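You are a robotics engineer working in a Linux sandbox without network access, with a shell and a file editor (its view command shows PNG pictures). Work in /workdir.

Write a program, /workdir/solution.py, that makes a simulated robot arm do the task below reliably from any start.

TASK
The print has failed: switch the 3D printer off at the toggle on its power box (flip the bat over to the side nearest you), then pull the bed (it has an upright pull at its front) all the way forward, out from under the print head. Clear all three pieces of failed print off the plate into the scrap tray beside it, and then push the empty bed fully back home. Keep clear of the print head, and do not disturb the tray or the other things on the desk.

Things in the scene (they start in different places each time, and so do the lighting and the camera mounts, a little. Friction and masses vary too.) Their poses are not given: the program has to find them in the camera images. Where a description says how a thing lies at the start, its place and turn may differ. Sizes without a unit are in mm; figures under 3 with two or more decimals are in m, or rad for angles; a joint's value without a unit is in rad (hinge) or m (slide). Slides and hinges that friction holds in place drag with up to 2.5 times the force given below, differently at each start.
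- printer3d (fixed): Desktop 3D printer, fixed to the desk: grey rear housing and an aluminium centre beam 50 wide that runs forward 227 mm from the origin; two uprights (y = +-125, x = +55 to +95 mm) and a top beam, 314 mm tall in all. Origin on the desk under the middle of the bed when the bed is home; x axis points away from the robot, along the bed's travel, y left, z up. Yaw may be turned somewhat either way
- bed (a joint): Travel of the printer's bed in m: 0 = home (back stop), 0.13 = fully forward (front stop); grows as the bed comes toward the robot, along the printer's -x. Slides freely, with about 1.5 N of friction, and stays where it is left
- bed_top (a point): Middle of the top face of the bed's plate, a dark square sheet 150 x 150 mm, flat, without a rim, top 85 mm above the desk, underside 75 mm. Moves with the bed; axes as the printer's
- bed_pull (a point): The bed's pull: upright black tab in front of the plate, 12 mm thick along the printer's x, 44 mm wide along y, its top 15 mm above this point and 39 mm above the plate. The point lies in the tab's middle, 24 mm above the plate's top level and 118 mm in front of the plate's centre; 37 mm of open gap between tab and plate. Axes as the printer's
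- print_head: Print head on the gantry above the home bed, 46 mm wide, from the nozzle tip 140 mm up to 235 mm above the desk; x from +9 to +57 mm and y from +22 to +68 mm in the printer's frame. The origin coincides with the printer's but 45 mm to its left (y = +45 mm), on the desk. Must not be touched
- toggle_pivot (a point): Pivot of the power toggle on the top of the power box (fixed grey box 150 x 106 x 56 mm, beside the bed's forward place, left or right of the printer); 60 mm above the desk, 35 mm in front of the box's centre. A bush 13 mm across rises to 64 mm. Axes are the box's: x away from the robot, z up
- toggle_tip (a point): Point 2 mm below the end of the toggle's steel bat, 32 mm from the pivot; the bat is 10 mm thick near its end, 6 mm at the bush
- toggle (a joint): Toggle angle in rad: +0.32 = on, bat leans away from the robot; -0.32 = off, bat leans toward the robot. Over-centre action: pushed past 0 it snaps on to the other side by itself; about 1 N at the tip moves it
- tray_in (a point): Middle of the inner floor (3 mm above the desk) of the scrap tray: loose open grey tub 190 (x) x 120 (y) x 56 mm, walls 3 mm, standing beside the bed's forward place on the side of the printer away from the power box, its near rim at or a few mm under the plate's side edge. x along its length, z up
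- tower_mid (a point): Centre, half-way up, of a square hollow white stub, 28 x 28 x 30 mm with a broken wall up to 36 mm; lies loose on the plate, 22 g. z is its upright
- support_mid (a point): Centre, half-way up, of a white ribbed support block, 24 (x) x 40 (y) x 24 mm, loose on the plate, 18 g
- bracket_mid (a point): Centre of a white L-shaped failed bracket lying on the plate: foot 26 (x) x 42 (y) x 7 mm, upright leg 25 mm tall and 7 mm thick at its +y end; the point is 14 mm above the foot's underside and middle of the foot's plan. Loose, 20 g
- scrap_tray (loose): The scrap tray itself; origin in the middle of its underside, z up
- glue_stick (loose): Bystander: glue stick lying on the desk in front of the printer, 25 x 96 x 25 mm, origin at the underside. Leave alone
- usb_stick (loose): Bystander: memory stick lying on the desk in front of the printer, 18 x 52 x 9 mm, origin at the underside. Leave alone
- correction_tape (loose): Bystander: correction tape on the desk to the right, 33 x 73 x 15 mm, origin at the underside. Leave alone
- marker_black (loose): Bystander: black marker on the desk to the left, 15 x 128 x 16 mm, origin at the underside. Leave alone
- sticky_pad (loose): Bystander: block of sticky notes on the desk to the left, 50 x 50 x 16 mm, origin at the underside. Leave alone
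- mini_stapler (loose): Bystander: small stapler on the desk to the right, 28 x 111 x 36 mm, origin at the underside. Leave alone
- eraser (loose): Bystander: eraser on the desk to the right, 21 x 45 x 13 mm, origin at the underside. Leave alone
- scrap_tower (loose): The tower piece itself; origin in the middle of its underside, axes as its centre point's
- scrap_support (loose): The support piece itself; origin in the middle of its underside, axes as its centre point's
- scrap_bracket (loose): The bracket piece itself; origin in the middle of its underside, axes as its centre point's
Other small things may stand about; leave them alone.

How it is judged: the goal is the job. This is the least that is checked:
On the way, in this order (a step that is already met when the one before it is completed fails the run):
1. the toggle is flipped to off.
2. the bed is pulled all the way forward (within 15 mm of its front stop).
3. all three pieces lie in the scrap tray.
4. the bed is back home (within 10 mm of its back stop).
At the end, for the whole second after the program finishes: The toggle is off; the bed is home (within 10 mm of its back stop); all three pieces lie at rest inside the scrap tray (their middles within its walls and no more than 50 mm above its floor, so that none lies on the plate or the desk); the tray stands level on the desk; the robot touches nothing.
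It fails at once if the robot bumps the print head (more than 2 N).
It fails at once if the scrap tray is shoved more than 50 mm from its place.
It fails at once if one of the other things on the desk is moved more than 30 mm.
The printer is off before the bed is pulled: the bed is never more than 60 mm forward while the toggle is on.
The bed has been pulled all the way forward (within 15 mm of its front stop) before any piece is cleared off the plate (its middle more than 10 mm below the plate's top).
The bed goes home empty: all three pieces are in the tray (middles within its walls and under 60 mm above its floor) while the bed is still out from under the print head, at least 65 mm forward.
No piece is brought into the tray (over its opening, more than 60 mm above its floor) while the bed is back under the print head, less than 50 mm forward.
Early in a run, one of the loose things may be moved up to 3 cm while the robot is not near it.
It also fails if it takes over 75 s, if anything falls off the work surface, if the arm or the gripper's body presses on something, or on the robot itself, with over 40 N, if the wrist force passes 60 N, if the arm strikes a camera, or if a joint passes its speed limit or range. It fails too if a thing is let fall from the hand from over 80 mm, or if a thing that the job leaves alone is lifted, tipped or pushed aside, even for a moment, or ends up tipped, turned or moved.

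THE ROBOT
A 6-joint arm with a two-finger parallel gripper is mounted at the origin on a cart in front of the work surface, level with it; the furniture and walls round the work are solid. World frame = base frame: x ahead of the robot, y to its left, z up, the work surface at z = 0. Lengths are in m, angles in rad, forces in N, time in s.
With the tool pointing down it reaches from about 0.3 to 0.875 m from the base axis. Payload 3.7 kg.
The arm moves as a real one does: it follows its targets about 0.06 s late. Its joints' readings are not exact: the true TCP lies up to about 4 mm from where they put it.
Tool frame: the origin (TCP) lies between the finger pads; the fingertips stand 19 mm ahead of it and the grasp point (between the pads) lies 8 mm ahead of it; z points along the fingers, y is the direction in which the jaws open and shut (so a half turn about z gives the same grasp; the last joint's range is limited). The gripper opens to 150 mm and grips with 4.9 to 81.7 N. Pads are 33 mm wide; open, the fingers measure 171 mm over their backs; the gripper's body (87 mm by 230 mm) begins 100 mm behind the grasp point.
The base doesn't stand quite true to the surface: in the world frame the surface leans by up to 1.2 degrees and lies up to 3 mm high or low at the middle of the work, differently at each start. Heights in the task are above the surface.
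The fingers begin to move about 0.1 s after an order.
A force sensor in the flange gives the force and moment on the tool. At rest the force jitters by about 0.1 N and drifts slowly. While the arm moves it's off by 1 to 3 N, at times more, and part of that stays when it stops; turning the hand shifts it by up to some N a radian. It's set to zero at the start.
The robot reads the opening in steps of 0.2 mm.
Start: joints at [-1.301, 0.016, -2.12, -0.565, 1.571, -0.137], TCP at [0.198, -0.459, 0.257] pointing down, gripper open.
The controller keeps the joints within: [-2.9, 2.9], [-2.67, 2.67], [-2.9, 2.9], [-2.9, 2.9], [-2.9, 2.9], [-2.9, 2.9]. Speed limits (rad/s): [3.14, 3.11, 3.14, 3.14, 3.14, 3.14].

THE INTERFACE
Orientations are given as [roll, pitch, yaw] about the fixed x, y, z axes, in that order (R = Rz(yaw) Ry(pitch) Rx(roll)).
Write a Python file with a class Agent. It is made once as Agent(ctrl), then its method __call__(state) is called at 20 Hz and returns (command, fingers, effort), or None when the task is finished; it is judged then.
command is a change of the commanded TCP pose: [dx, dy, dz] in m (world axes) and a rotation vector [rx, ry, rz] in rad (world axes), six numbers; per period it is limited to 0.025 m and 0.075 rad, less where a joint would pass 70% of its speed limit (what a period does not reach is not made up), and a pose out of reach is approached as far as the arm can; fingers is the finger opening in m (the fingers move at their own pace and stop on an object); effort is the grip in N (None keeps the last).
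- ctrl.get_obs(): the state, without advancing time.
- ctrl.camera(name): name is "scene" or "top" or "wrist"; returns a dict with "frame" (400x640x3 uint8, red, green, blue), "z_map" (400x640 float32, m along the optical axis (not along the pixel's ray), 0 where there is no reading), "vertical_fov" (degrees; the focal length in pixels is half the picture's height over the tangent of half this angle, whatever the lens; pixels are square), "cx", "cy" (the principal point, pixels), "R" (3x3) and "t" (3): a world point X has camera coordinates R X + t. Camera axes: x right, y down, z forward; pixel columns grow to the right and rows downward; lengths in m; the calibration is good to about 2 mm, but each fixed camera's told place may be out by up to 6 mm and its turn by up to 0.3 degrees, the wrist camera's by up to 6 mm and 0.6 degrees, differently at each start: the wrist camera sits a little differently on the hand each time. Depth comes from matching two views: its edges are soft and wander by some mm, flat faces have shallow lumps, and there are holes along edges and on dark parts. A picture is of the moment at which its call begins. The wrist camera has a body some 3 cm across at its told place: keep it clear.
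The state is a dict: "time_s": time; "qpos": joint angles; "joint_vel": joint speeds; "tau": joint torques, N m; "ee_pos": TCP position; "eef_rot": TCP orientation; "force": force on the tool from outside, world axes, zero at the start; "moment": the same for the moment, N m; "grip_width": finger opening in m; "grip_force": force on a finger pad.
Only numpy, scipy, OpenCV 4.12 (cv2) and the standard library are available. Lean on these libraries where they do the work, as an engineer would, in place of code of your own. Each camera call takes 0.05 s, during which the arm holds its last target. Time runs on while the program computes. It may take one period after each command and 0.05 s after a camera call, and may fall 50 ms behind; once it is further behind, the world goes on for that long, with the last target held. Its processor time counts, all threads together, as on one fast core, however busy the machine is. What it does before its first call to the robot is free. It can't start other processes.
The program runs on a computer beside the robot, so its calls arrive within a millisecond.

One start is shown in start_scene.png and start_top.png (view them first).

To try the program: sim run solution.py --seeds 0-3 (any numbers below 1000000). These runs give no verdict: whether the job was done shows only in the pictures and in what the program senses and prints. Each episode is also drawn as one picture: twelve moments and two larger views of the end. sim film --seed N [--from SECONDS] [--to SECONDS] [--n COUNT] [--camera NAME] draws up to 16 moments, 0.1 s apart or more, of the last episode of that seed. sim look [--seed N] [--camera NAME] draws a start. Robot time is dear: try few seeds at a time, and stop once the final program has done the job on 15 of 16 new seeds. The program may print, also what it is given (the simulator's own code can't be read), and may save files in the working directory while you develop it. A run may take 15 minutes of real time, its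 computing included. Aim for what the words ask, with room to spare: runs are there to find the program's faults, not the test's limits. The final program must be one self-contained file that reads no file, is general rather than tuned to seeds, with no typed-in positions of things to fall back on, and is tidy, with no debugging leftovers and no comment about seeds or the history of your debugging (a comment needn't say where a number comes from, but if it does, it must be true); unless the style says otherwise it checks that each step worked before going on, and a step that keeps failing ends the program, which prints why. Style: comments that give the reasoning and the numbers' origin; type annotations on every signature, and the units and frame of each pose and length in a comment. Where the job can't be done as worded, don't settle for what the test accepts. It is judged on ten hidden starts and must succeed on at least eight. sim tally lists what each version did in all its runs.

```bash
cd /workdir; ls -la; sim --help; nproc; python3 -V
```

View /workdir/start_scene.png

View /workdir/start_top.png

```text
total 756
drwxr-xr-x  3 agent agent   4096 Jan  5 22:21 .
drwxr-xr-x 23 root  root    4096 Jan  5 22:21 ..
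drwxr-xr-x  2 agent agent   4096 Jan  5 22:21 pics
-rw-r--r--  1 agent agent 398517 Jan  1  1970 start_scene.png
-rw-r--r--  1 agent agent 358166 Jan  1  1970 start_top.png
usage: sim [-h] {run,look,film,tally} ...

positional arguments:
  {run,look,film,tally}

options:
  -h, --help            show this help message and exit
4
Python 3.13.15
```

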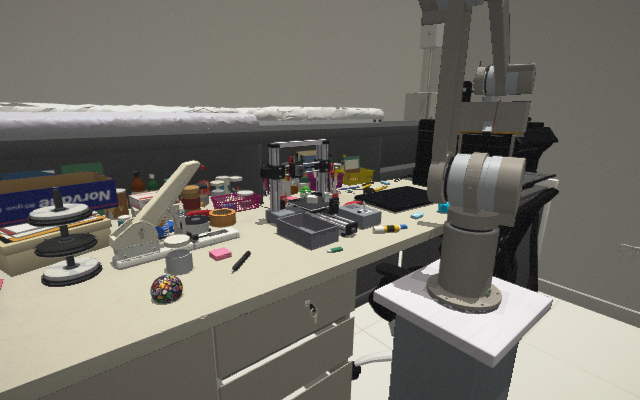

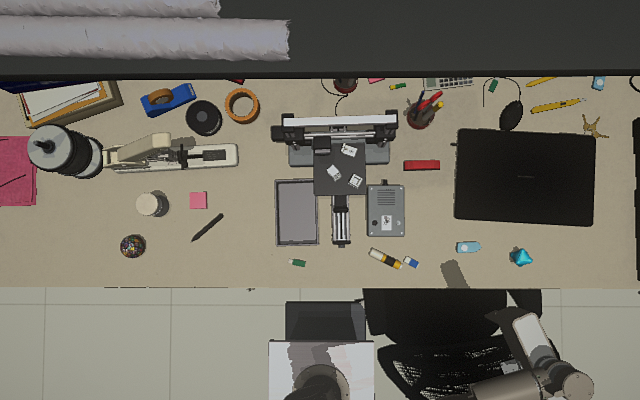

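```bash
cd /workdir; for c in run look film tally; do sim $c --help; done; ls pics; python3 -c "import numpy,scipy,cv2;print(numpy.__version__,scipy.__version__,cv2.__version__)"; python3 -c "import matplotlib"; 
cat > cap0.py <<'E'
import numpy as np, pickle, time
class Agent:
    def __init__(s,ctrl):
        s.c=ctrl
    def __call__(s,st):
        d={n:s.c.camera(n) for n in ("scene","top","wrist")}
        d['st']=st
        print(st)
        for n in ("scene","top","wrist"):
            c=d[n]; print(n,{k:v for k,v in c.items() if k not in('frame','z_map')}, -np.array(c['R']).T@c['t'])
        pickle.dump(d,open(f'/workdir/cap0_{time.time_ns()}.pkl','wb'))
        return None
E
sim run cap0.py --seeds 0; ls . pics
```

```text
usage: sim run [-h] [--seeds SEEDS] [--film] program

positional arguments:
  program

options:
  -h, --help     show this help message and exit
  --seeds SEEDS
  --film
usage: sim look [-h] [--seed SEED] [--camera CAMERA]

options:
  -h, --help       show this help message and exit
  --seed SEED
  --camera CAMERA
usage: sim film [-h] [--seed SEED] [--from START] [--to STOP] [--n N]
                [--camera CAMERA]

options:
  -h, --help       show this help message and exit
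  --seed SEED
  --from START
  --to STOP
  --n N
  --camera CAMERA
usage: sim tally [-h] [program]

positional arguments:
  program

options:
  -h, --help  show this help message and exit
2.3.5 1.16.1 4.12.0
seed 0: ran (1.45 s)
  peaks (forces smoothed over 0.04 s; joint_speed as a share of its limit): {'wrist_N': 0.01, 'joint_speed': 0.0}
  printed:
    {'time_s': 0.0, 'qpos': array([-1.30081018,  0.01639368, -2.12044838, -0.56427119,  1.57080272,
           -0.13683195]), 'joint_vel': array([ 0.00169263, -0.00087258, -0.00359141, -0.00036453, -0.00240108,
           -0.00018894]), 'tau': array([-8.67647919e-02, -1.71181152e+01,  1.68302407e+01, -4.78075270e+00,
           -1.00713788e-02,  4.42397484e-03]), 'ee_pos': array([ 0.19771293, -0.45868301,  0.25677414]), 'eef_rot': array([-3.14134426e+00,  1.75707731e-03, -1.16397802e+00]), 'force': array([0., 0., 0.]), 'moment': array([-7.20445265e-05, -1.01368950e-03,  6.13191323e-04]), 'grip_force': 0.0, 'grip_width': 0.149947}
    scene {'vertical_fov': 61.50266503179829, 'cx': 318.62885116127376, 'cy': 203.44761705044874, 'R': array([[-0.68627808, -0.72654335, -0.03401708],
           [-0.18532375,  0.21989572, -0.95775831],
           [ 0.70333314, -0.65098436, -0.28555535]]), 't': array([0.34089863, 0.19093977, 0.83780533])} [-0.31991932  0.75108896  0.43371032]
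    top {'vertical_fov': 46.94584771441927, 'cx': 321.69240500800385, 'cy': 211.65882345687632, 'R': array([[ 0.00268292, -0.99995086, -0.00954323],
           [-0.99798433, -0.00207232, -0.06342702],
           [ 0.06340413,  0.00969417, -0.99794085]]), 't': array([-0.00555551,  0.5712061 ,  1.37260893])} [ 0.48304057 -0.01767782  1.40595941]
    wrist {'vertical_fov': 52.87011527876746, 'cx': 317.9184788602674, 'cy': 205.29690089884545, 'R': array([[-9.17782098e-01, -3.97084089e-01,  4.97332587e-04],
           [-3.83257863e-01,  8.86151724e-01,  2.60477507e-01],
           [-1.03872185e-01,  2.38870986e-01, -9.65479788e-01]]), 't': array([-0.00468668,  0.44844925,  0.58173265])} [ 0.22799619 -0.53821413  0.4448425 ]
1 run
.:
cap0.py
cap0_1799187890279104351.pkl
pics
start_scene.png
start_top.png

pics:
Traceback (most recent call last):
  File "<string>", line 1, in <module>
    import matplotlib
ModuleNotFoundError: No module named 'matplotlib'
```

```bash
cd /workdir; cat > util.py <<'E'
import numpy as np, cv2, pickle, glob
def cloud(c):
    z=c['z_map'];h,w=z.shape;f=h/2/np.tan(np.radians(c['vertical_fov'])/2)
    u,v=np.meshgrid(np.arange(w),np.arange(h))
    P=np.stack([(u-c['cx'])/f*z,(v-c['cy'])/f*z,z],-1)
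    W=(P-c['t'])@c['R'];W[z<=0]=np.nan
    return W
def hcol(z,lo=-.01,hi=.15):
    im=cv2.applyColorMap((np.clip((np.nan_to_num(z)-lo)/(hi-lo),0,1)*255).astype(np.uint8),cv2.COLORMAP_TURBO);im[np.isnan(z)]=0;return im
E
python3 -c "
from util import *
d=pickle.load(open(glob.glob('cap0_*')[0],'rb'));c=d['top'];W=cloud(c)
s=np.s_[90:290,240:440]
cv2.imwrite('v.png',cv2.resize(np.hstack([c['frame'][s][...,::-1],hcol(W[s][...,2])]),None,fx=4,fy=4,interpolation=cv2.INTER_NEAREST))
for p in [(340,168),(340,120),(386,195),(296,210),(340,240),(250,250),(340,60),(340,284)]: print(p,W[p[1],p[0]])
"; sim look --seed 1 --camera top; sim look --seed 2 --camera top
```

View /workdir/v.png

```text
(340, 168) [ 0.69239206 -0.05721122  0.09209069]
(340, 120) [ 0.84827804 -0.0589801   0.03251233]
(386, 195) [ 0.62238407 -0.19884226  0.01501376]
(296, 210) [0.57556536 0.07295724 0.02577456]
(340, 240) [ 0.48597362 -0.0598537   0.00545909]
(250, 250) [0.45512947 0.2117554  0.01452888]
(340, 60) [ 0.90225246 -0.04907772  0.36103782]
(340, 284) [ 0.35408156 -0.05969409  0.01147094]
picture: /workdir/pics/look_1.png
picture: /workdir/pics/look_2.png
```

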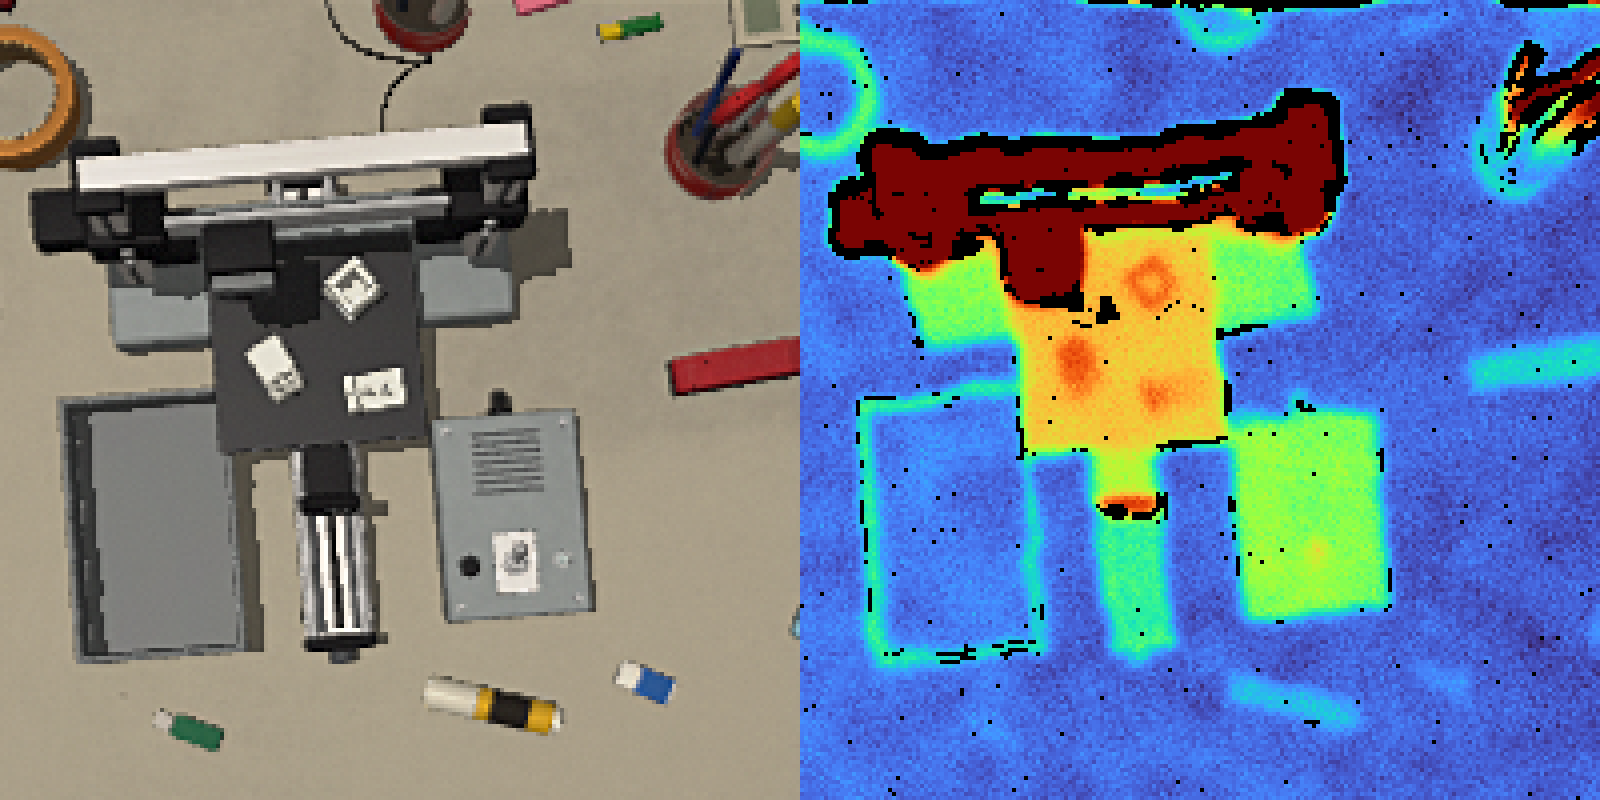

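View /workdir/pics/look_1.png

View /workdir/pics/look_2.png

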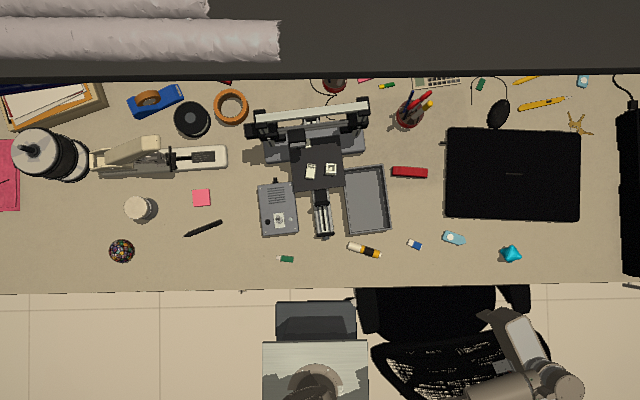

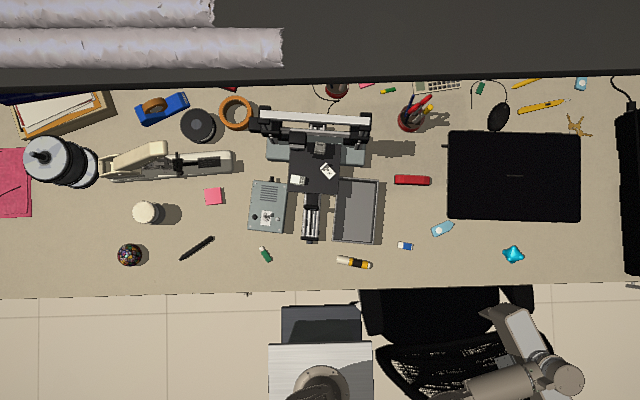

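```bash
cd /workdir; mkdir -p data; cat > cap1.py <<'E'
import numpy as np, pickle, time, cv2
from scipy.spatial.transform import Rotation as Rot
cv2.setNumThreads(1)
def cloud(c):
    z=c['z_map'];h,w=z.shape;f=h/2/np.tan(np.radians(c['vertical_fov'])/2)
    u,v=np.meshgrid(np.arange(w),np.arange(h))
    P=np.stack([(u-c['cx'])/f*z,(v-c['cy'])/f*z,z],-1)
    return ((P-c['t'])@c['R'])[z>0]
def coarse(c):
    P=cloud(c);P=P[(P[:,0]>.35)&(P[:,0]<.95)&(abs(P[:,1])<.45)&(P[:,2]>-.04)]
    P[:,2]-=np.median(P[P[:,2]<.03,2])
    r=.004;best=None
    x,y=np.meshgrid(np.arange(-.24,.1,r),np.arange(-.14,.14,r),indexing='ij')
    T=np.full(x.shape,np.nan,np.float32)
    T[(x<-.08)&(abs(y)<.06)]=0
    T[(x>-.227)&(x<0)&(abs(y)<.025)]=.04
    T[(abs(x)<.075)&(abs(y)<.1)&(x<.02)]=.03
    T[(abs(x)<.075)&(abs(y)<.075)]=.085
    T[(x>-.124)&(x<-.075)&(abs(y)<.022)]=.085
    T[(x>.055)&(x<.095)]=.15
    T[(x>.009)&(x<.057)&(y>.022)&(y<.068)]=.15
    M=np.isfinite(T).astype(np.float32);T=np.nan_to_num(T)
    for a in np.radians(np.arange(-30,31,2)):
        R=Rot.from_euler('z',a).as_matrix();Q=P@R;o=Q[:,:2].min(0);ij=np.rint((Q[:,:2]-o)/r).astype(int)
        H=np.zeros(ij.max(0)+1,np.float32);np.maximum.at(H,tuple(ij.T),np.minimum(Q[:,2],.15).astype(np.float32))
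        s=cv2.matchTemplate(H,T,cv2.TM_SQDIFF,mask=M);k=np.unravel_index(s.argmin(),s.shape)
        if best is None or s[k]<best[0]: best=(s[k],a,R@np.r_[o+np.array(k)*r+[.24,.14],0])
    return np.sqrt(best[0]/M.sum()),best[1],best[2]
class Agent:
    def __init__(s,ctrl):
        s.c=ctrl;s.g=s.run();s.f=.15
    def __call__(s,st):
        s.st=st
        d=next(s.g,None)
        return None if d is None else (d,s.f,None)
    def move(s,p,R,v=.35):
        p0=s.st['ee_pos'];R0=Rot.from_euler('xyz',s.st['eef_rot']);d=np.r_[p-p0,(R*R0.inv()).as_rotvec()]
        n=int(max(np.linalg.norm(d[:3])/v,np.linalg.norm(d[3:])/1.2,.3)*1.57*20)+1
        for k in np.diff((1-np.cos(np.linspace(0,np.pi,n+1)))/2): yield d*k
        for i in range(6):
            yield np.zeros(6)
            print(i,np.round((s.st['ee_pos']-p)*1e3,1),end=' ')
        print(s.st['time_s'],s.st['qpos'].round(2),s.st['force'].round(1))
    def run(s):
        D={'top':s.c.camera('top')};t=time.process_time();e,a,o=coarse(D['top']);print(e,a,o,time.process_time()-t);D['pose']=(a,o)
        Z=Rot.from_euler('z',a)
        def H(yaw,tilt): return Z*Rot.from_euler('y',-tilt)*Rot.from_euler('xyz',[np.pi,0,yaw])
        D['w']=[]
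        for p,R in [((-.16,0,.24),H(0,.3)),((-.15,.14,.15),H(0,0)),((-.15,-.14,.15),H(0,0)),((-.12,0,.17),H(0,0.2))]:
            yield from s.move(o+Z.apply(p),R)
            c=s.c.camera('wrist');c['st']=s.st;D['w'].append(c)
        for f in (.06,0):
            s.f=f
            for i in range(24):
                yield np.zeros(6);print(round(s.st['grip_width']*1e3),end=' ')
            c=s.c.camera('wrist');c['st']=s.st;D['w'].append(c)
        D['scene']=s.c.camera('scene')
        pickle.dump(D,open(f'/workdir/data/c1_{a:.2f}_{o[0]:.3f}.pkl','wb'))
E
sim run cap1.py --seeds 0-2; ls data pics
```

```text
seed 0: ran (10.78 s, 0.28 s of it while the program computed)
  peaks (forces smoothed over 0.04 s; joint_speed as a share of its limit): {'wrist_N': 1.88, 'joint_speed': 0.27}
  printed:
    0.031056888 0.10471975511965978 [0.6665894  0.00432969 0.        ] 0.27994342200000005
    0 [-0.1 -0.2  0.7] 1 [-0.1 -0.2  0.7] 2 [-0.1 -0.2  0.7] 3 [-0.1 -0.2  0.7] 4 [-0.1 -0.2  0.7] 5 [-0.1 -0.2  0.7] 3.0833 [-0.21  0.07 -2.44 -1.22  1.66 -0.3 ] [-9.6 -5.1 -2.5]
    0 [ 0.6  0.7 -0.5] 1 [ 0.5  0.5 -0.5] 2 [ 0.6  0.2 -0.2] 3 [ 0.6 -0.2  0.1] 4 [ 0.5 -0.4  0.2] 5 [ 0.5 -0.5  0.3] 4.2333 [ 0.12  0.28 -2.25 -0.96  1.57  0.01] [-9.7 -4.6 -0.1]
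    0 [-0.6 -0.6 -0. ] 1 [-0.6 -0.5 -0.1] 2 [-0.6 -0.2 -0.1] 3 [-0.5  0.  -0.1] 4 [-0.4  0.2 -0.1] 5 [-0.4  0.3 -0.1] 5.8833 [-0.4   0.34 -2.15 -0.92  1.57 -0.5 ] [-10.   -4.4  -0.1]
    0 [-0.8  2.2 -0.8] 1 [-0.6  2.1 -0.8] 2 [-0.5  1.3 -0.7] 3 [-0.3  0.6 -0.5] 4 [-0.2  0.1 -0.3] 5 [-0.1 -0.2 -0.2] 6.8833 [-0.17  0.31 -2.33 -1.27  1.62 -0.27] [-10.   -4.2  -1.7]
    150 150 146 139 131 122 113 105 96 87 78 69 63 61 60 60 60 60 60 60 60 60 60 60 60 60 56 49 41 32 23 15 6 2 1 0 0 0 0 0 0 0 0 0 0 0 0 0 
seed 1: ran (10.77 s, 0.28 s of it while the program computed)
  peaks (forces smoothed over 0.04 s; joint_speed as a share of its limit): {'wrist_N': 1.88, 'joint_speed': 0.27}
  printed:
    0.03207708 0.10471975511965978 [ 0.68359086 -0.00689851  0.        ] 0.277509683
    0 [-0.1 -0.2  0.6] 1 [-0.  -0.3  0.6] 2 [-0.  -0.3  0.6] 3 [-0.  -0.3  0.6] 4 [-0.  -0.3  0.6] 5 [-0.  -0.2  0.6] 3.075 [-0.22  0.11 -2.39 -1.21  1.67 -0.31] [0.  6.9 1.6]
    0 [ 0.5  0.8 -0.5] 1 [ 0.5  0.6 -0.5] 2 [ 0.5  0.2 -0.2] 3 [ 0.5 -0.2  0.1] 4 [ 0.5 -0.4  0.2] 5 [ 0.4 -0.5  0.2] 4.225 [ 0.09  0.3  -2.21 -0.94  1.57 -0.01] [ 2.3  7.2 -0.4]
    0 [-0.6 -0.6  0. ] 1 [-0.6 -0.5 -0.1] 2 [-0.5 -0.3 -0.1] 3 [-0.4  0.  -0.1] 4 [-0.4  0.2 -0.1] 5 [-0.4  0.3 -0.1] 5.875 [-0.41  0.37 -2.09 -0.89  1.57 -0.51] [1.6 7.1 0. ]
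    0 [-0.8  2.2 -0.8] 1 [-0.6  2.1 -0.7] 2 [-0.5  1.4 -0.6] 3 [-0.3  0.7 -0.4] 4 [-0.1  0.2 -0.2] 5 [-0.1 -0.1 -0.2] 6.875 [-0.18  0.34 -2.28 -1.25  1.63 -0.28] [1.3 7.5 1.1]
    150 150 146 139 131 122 113 105 96 87 78 69 63 61 60 60 60 60 60 60 60 60 60 60 60 60 56 49 41 32 23 15 6 2 1 0 0 0 0 0 0 0 0 0 0 0 0 0 
seed 2: ran (10.91 s, 0.26 s of it while the program computed)
  peaks (forces smoothed over 0.04 s; joint_speed as a share of its limit): {'wrist_N': 1.92, 'joint_speed': 0.27}
  printed:
    0.029963218 -0.10471975511965978 [0.68450826 0.00171081 0.        ] 0.26174405
    0 [-0.1 -0.3  0.6] 1 [-0.  -0.3  0.7] 2 [-0.1 -0.3  0.6] 3 [-0.1 -0.3  0.6] 4 [-0.  -0.3  0.7] 5 [-0.1 -0.3  0.6] 3.2083 [-0.09  0.12 -2.39 -1.24  1.57  0.01] [-0.6  1.6 -0.2]
    0 [ 0.9  0.6 -0.8] 1 [ 0.6  0.6 -0.8] 2 [ 0.4  0.3 -0.5] 3 [ 0.3  0.  -0.1] 4 [ 0.3 -0.1  0.2] 5 [ 0.3 -0.3  0.3] 4.3583 [ 0.16  0.37 -2.09 -0.89  1.57  0.26] [0.2 1.9 0.3]
    0 [-0.5 -0.9  0.2] 1 [-0.5 -0.8  0. ] 2 [-0.5 -0.4 -0.1] 3 [-0.4 -0.1 -0.2] 4 [-0.3  0.1 -0.2] 5 [-0.2  0.2 -0.2] 6.0083 [-0.36  0.3  -2.2  -0.94  1.57 -0.25] [-0.3  2.3  0.4]
    0 [-0.1  2.3 -0.8] 1 [ 0.1  2.  -0.7] 2 [ 0.1  1.1 -0.6] 3 [ 0.2  0.3 -0.6] 4 [ 0.2 -0.2 -0.6] 5 [ 0.1 -0.5 -0.6] 7.0083 [-0.1   0.35 -2.28 -1.26  1.57  0.01] [-0.2  2.3  0.5]
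    150 150 146 139 131 122 113 105 96 87 78 69 63 61 60 60 60 60 60 60 60 60 60 60 60 60 56 49 41 32 23 15 6 2 1 0 0 0 0 0 0 0 0 0 0 0 0 0 
seed 0 drawn, picture: /workdir/pics/film_4_0.png
seed 1 drawn, picture: /workdir/pics/film_4_1.png
seed 2 drawn, picture: /workdir/pics/film_4_2.png
3 run
data:
c1_-0.10_0.685.pkl
c1_0.10_0.667.pkl
c1_0.10_0.684.pkl

pics:
film_4_0.png
film_4_1.png
film_4_2.png
look_1.png
look_2.png
```

```bash
cd /workdir; python3 -c "
from util import *
d=pickle.load(open('data/c1_0.10_0.667.pkl','rb'))
cv2.imwrite('v.png',np.vstack([np.hstack([c['frame'][...,::-1],hcol(cloud(c)[...,2])]) for c in [d['w'][i] for i in (0,1,2,3,5)]]))
"
```

View /workdir/v.png

View /workdir/pics/film_4_0.png

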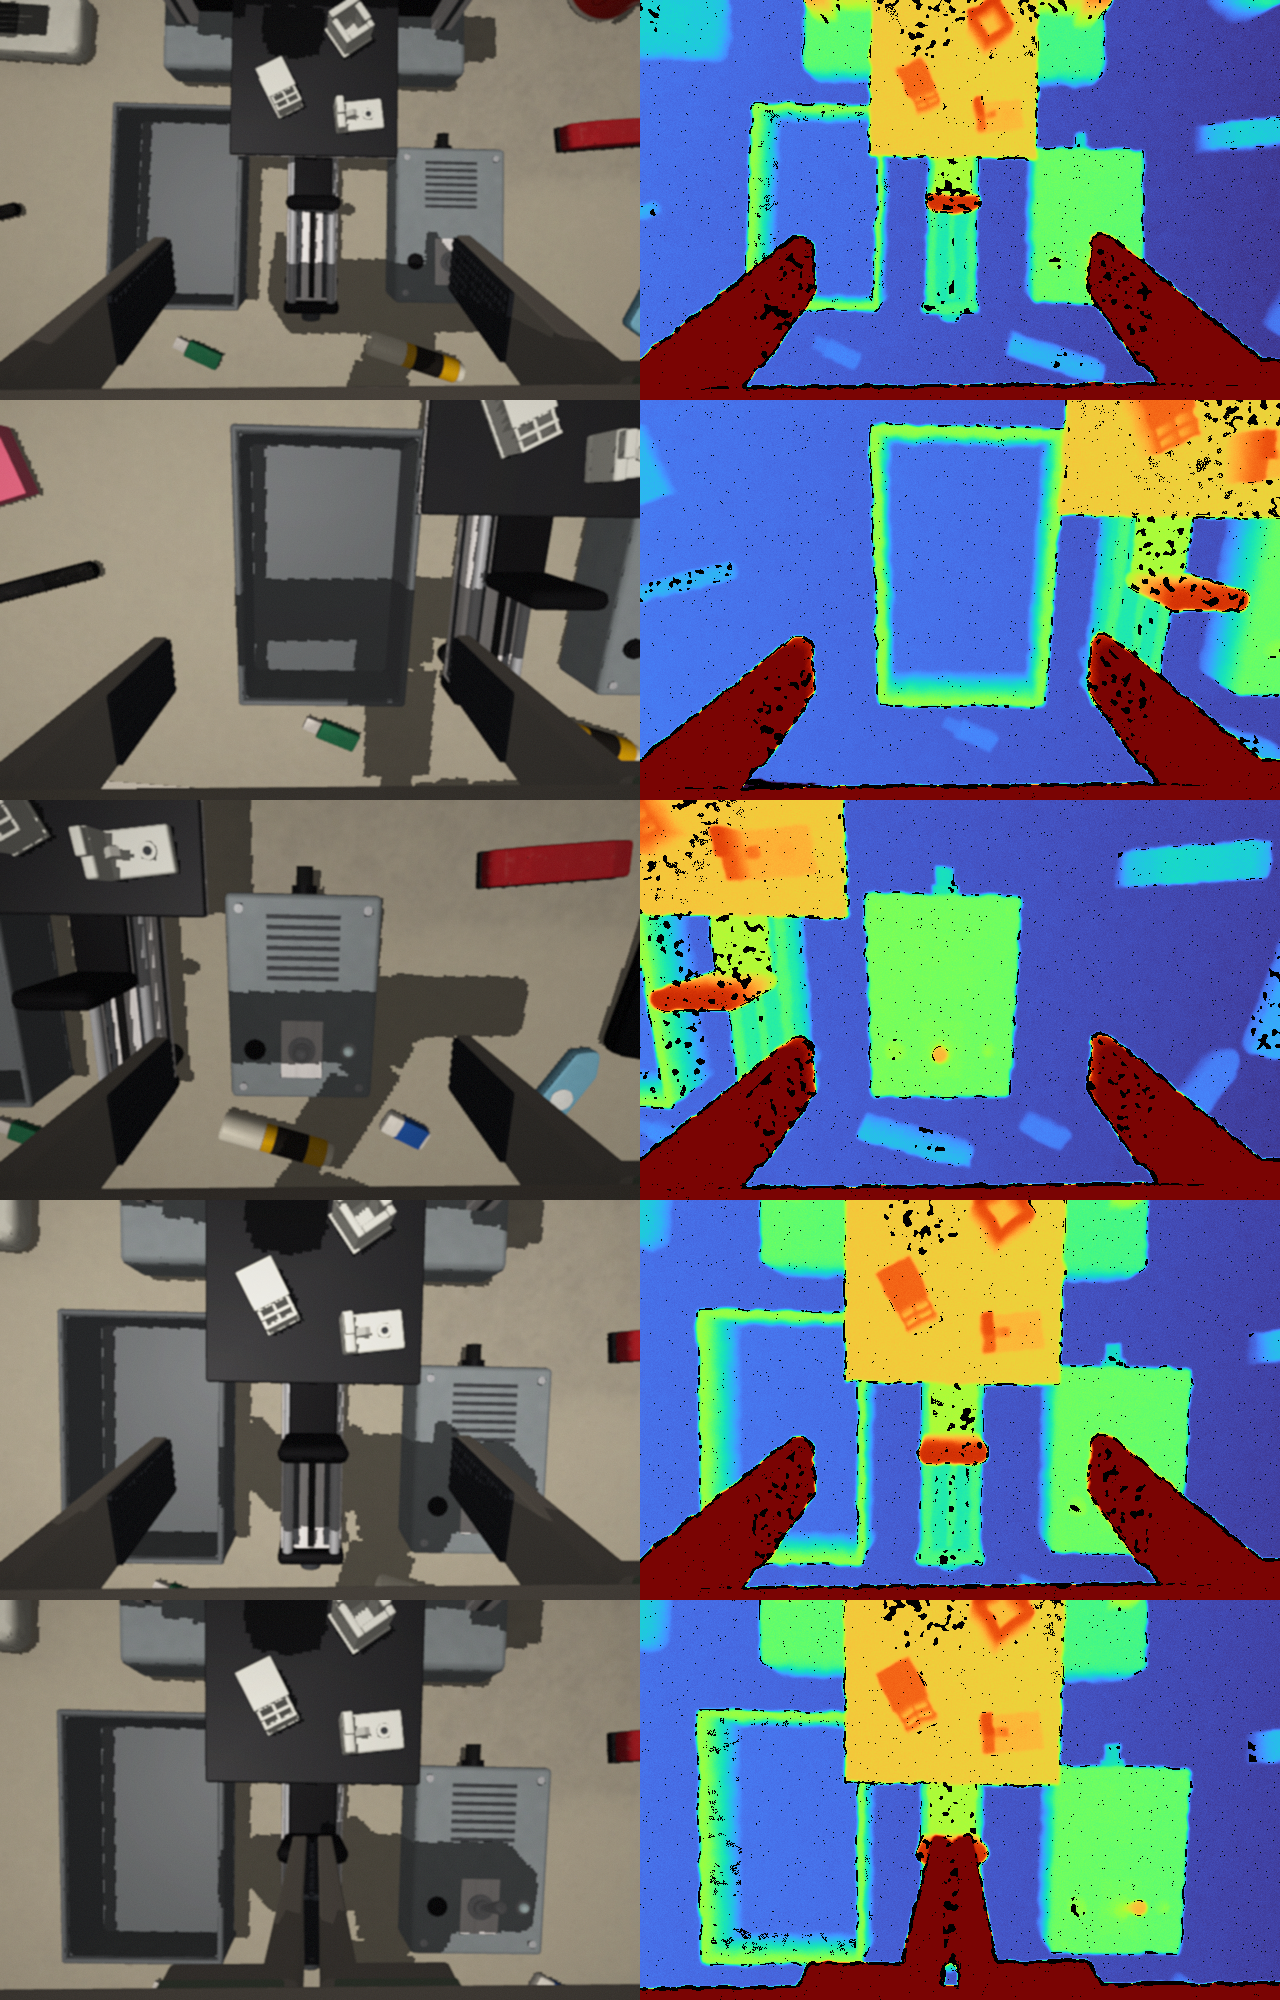

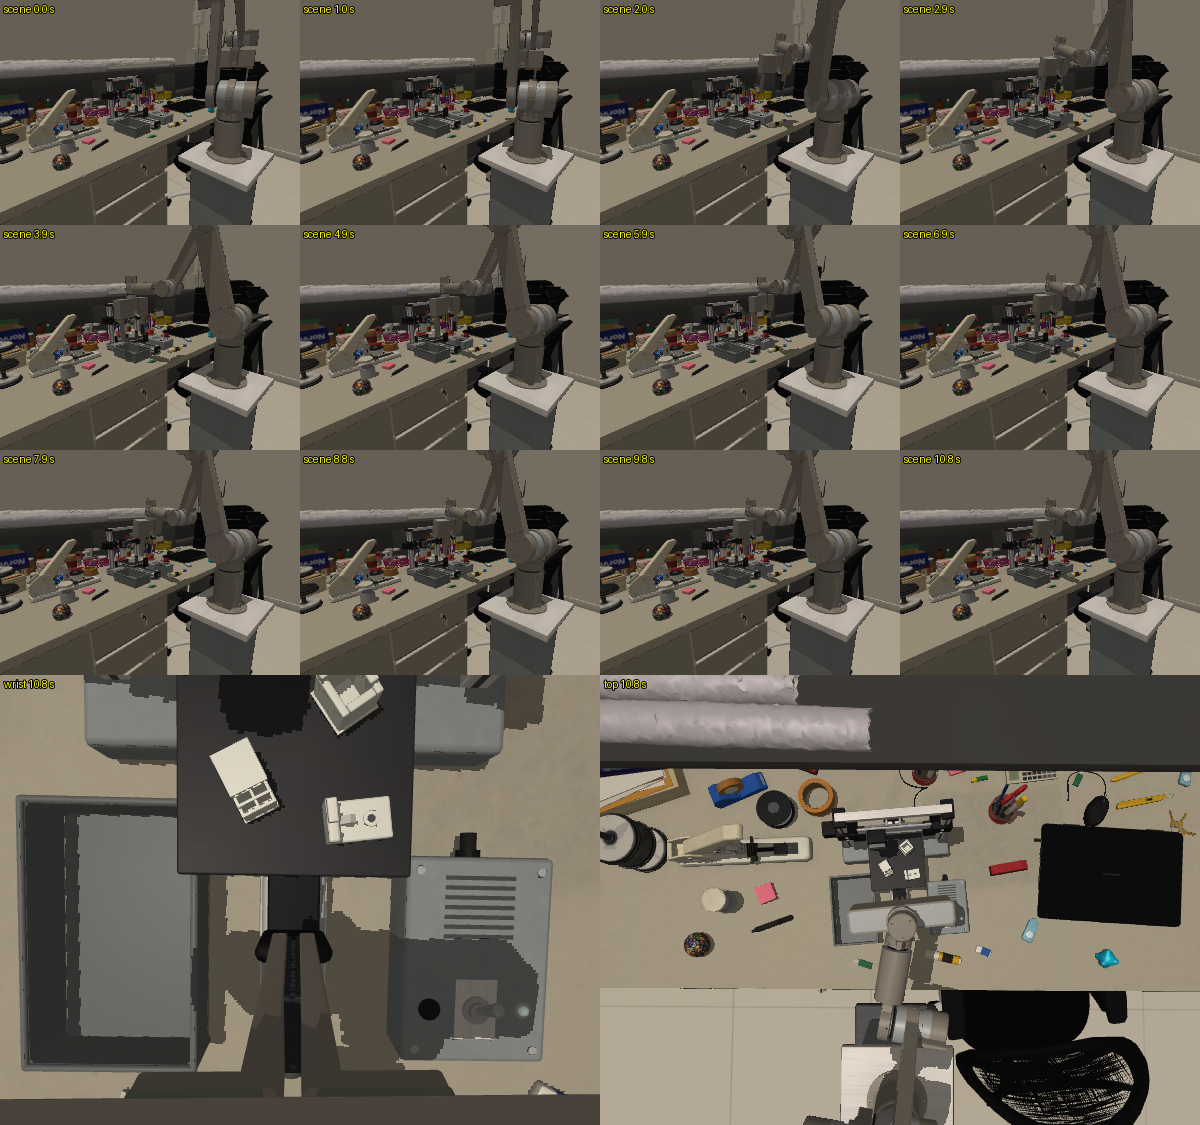

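```bash
cd /workdir; cat > an1.py <<'E'
from util import *
from scipy.spatial.transform import Rotation as Rot
np.set_printoptions(precision=1,suppress=True,linewidth=200)
ims=[]
for fn in sorted(glob.glob('data/c1*')):
    d=pickle.load(open(fn,'rb'));print(fn)
    row=[]
    for k in (0,3,4,5):
        c=d['w'][k];st=c['st'];R=Rot.from_euler('xyz',st['eef_rot']).as_matrix()
        P=(cloud(c).reshape(-1,3)-st['ee_pos'])@R*1e3;P=P[np.isfinite(P[:,0])]
        print(' cam',(-c['R'].T@c['t']-st['ee_pos'])@R*1e3, Rot.from_matrix(c['R']@R).as_euler('xyz',degrees=True), st['grip_width'])
        P=P[(P[:,2]<30)&(abs(P[:,0])<60)]
        for s in (1,-1):
            Q=P[(P[:,1]*s>0)&(P[:,2]>-20)]
            print('   ',s,len(Q),'x',np.percentile(Q[:,0],[2,50,80,98]),'y',np.percentile(Q[:,1],[2,50,98]),'z',np.percentile(Q[:,2],[95,99,100]))
        if k in(3,5):
          for a,b in((1,2),(0,2)):
            im=np.zeros((480,800 if a==1 and k==3 else 320,3),np.uint8)
            u=(P[:,a]*4+im.shape[1]/2).astype(int);v=(P[:,b]*4+360).astype(int);ok=(u>=0)&(u<im.shape[1])&(v>=0)&(v<480)
            im[::40]=60;im[:,::40]=60;im[360]=(0,0,200);im[:,im.shape[1]//2]=(0,0,200);im[v[ok],u[ok]]=255;row.append(im)
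    ims.append(np.hstack(row))
cv2.imwrite('v.png',np.vstack(ims))
ims=[]
for fn in sorted(glob.glob('data/c1*')):
    d=pickle.load(open(fn,'rb'));a,o=d['pose'];Z=Rot.from_euler('z',a).as_matrix();row=[]
    for A,B in((0,2),(1,0)):
        im=np.zeros((700,800,3),np.uint8);im[::100]=60;im[:,::100]=60
        for c,col in((d['top'],(0,255,0)),(d['scene'],(0,0,255)),(d['w'][5],(255,255,255))):
            P=(cloud(c).reshape(-1,3)-o)@Z*1e3;P=P[np.isfinite(P[:,0])];P=P[(abs(P[:,1])<200)&(P[:,0]>-280)&(P[:,0]<120)&(P[:,2]<340)&(P[:,2]>-5)]
            if A==0: u=P[:,0]*2+500;v=700-P[:,2]*2
            else: P=P[P[:,2]>135];u=400-P[:,1]*2;v=300-P[:,0]*2
            u=u.astype(int);v=v.astype(int);ok=(u>=0)&(u<800)&(v>=0)&(v<700);im[v[ok],u[ok]]=col
        row.append(im)
    ims.append(np.hstack(row))
cv2.imwrite('v2.png',np.vstack(ims[:2]))
E
python3 an1.py
```

View /workdir/v.png

View /workdir/v2.png

```text
data/c1_-0.10_0.685.pkl
 cam [  84.7    3.6 -188.3] [  0.1  15.  -89.9] 0.149947
    1 1787 x [-24.6   1.9  11.   12.2] y [74.5 75.7 97.5] z [17.  24.8 29.6]
    -1 2020 x [-25.7   1.8  11.3  12.8] y [-94.6 -75.5 -73.7] z [15.5 26.1 29.9]
 cam [  84.7    3.6 -188.3] [  0.1  15.  -89.9] 0.149947
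    1 1757 x [-41.2   1.2  10.9  12.1] y [74.7 76.  97.2] z [16.8 26.4 29.4]
    -1 2160 x [-32.6   2.5  11.2  12.6] y [-97.5 -75.4 -74. ] z [15.3 24.2 30. ]
 cam [  84.7    3.6 -188.2] [  0.1  15.  -89.9] 0.059891999999999994
    1 1051 x [-44.3   8.8  11.5  12.4] y [29.6 32.4 45.7] z [19.9 27.7 30. ]
    -1 1194 x [-29.1   8.8  12.1  12.7] y [-47.5 -31.7 -29.5] z [17.4 26.2 29.4]
 cam [  84.7    3.6 -188.2] [  0.1  15.  -89.9] 0.000434
    1 654 x [-39.   11.6  12.2  12.7] y [ 0.3  6.5 16.3] z [20.6 26.9 29.6]
    -1 587 x [-8.  11.6 12.3 12.8] y [-15.   -5.4  -0.2] z [18.5 25.5 29.4]
data/c1_0.10_0.667.pkl
 cam [  84.7    3.6 -188.2] [  0.1  15.  -89.9] 0.149947
    1 1857 x [-29.7   1.9  12.3  13.5] y [ 75.2  76.4 100.3] z [16.9 25.2 29.8]
    -1 1852 x [-35.7   1.4  11.1  12.9] y [-105.2  -74.9  -73.6] z [15.  23.8 29.9]
 cam [  84.7    3.6 -188.2] [  0.1  15.  -89.9] 0.149947
    1 1910 x [-25.6   1.8  12.4  13.8] y [75.  76.4 95.6] z [16.4 26.1 29.9]
    -1 1929 x [-30.9   1.8  11.2  13.1] y [-101.8  -74.8  -73.6] z [14.4 24.3 29.9]
 cam [  84.7    3.6 -188.2] [  0.1  15.  -89.9] 0.059891999999999994
    1 997 x [-32.8   8.1  12.8  13.6] y [30.1 32.5 49.6] z [15.9 26.1 29.5]
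    -1 1094 x [-36.3   8.1  12.7  13.3] y [-54.6 -31.3 -28.8] z [18.3 27.8 29.9]
 cam [  84.7    3.6 -188.2] [  0.1  15.  -89.9] 0.000434
    1 631 x [-5.7 12.4 13.4 14. ] y [ 0.4  6.4 14.8] z [18.9 27.1 29.3]
    -1 532 x [-34.1  12.7  13.2  13.7] y [-14.7  -5.7  -0.2] z [21.5 28.6 29.5]
data/c1_0.10_0.684.pkl
 cam [  84.7    3.6 -188.2] [  0.1  15.  -89.9] 0.149947
    1 1912 x [-30.2   2.9  12.6  14.1] y [69.7 71.1 87.9] z [16.2 25.8 29.3]
    -1 2185 x [-28.5   2.5  11.6  13.4] y [-105.6  -81.4  -80.1] z [15.7 24.4 29.7]
 cam [  84.7    3.6 -188.2] [  0.1  15.  -89.9] 0.149947
    1 1891 x [-27.6   3.7  12.6  14. ] y [69.7 71.1 92.1] z [16.3 26.9 29.6]
    -1 2008 x [-34.2   4.6  12.2  13.5] y [-109.1  -81.4  -80. ] z [16.8 26.4 30. ]
 cam [  84.7    3.6 -188.2] [  0.1  15.  -89.9] 0.059891999999999994
    1 907 x [-27.7  11.8  13.7  14.3] y [24.7 27.7 41.4] z [16.8 25.3 29.2]
    -1 1237 x [-34.7   7.6  12.6  13.3] y [-52.4 -36.7 -34.9] z [19.9 27.4 29.8]
 cam [  84.7    3.6 -188.2] [  0.1  15.  -89.9] 0.000434
    1 369 x [-9.9 13.1 13.4 13.9] y [0.2 3.4 8.1] z [20.6 27.6 29.5]
    -1 848 x [-3.3 12.7 13.3 13.8] y [-20.6  -8.2  -0.3] z [17.2 27.6 29.6]
```

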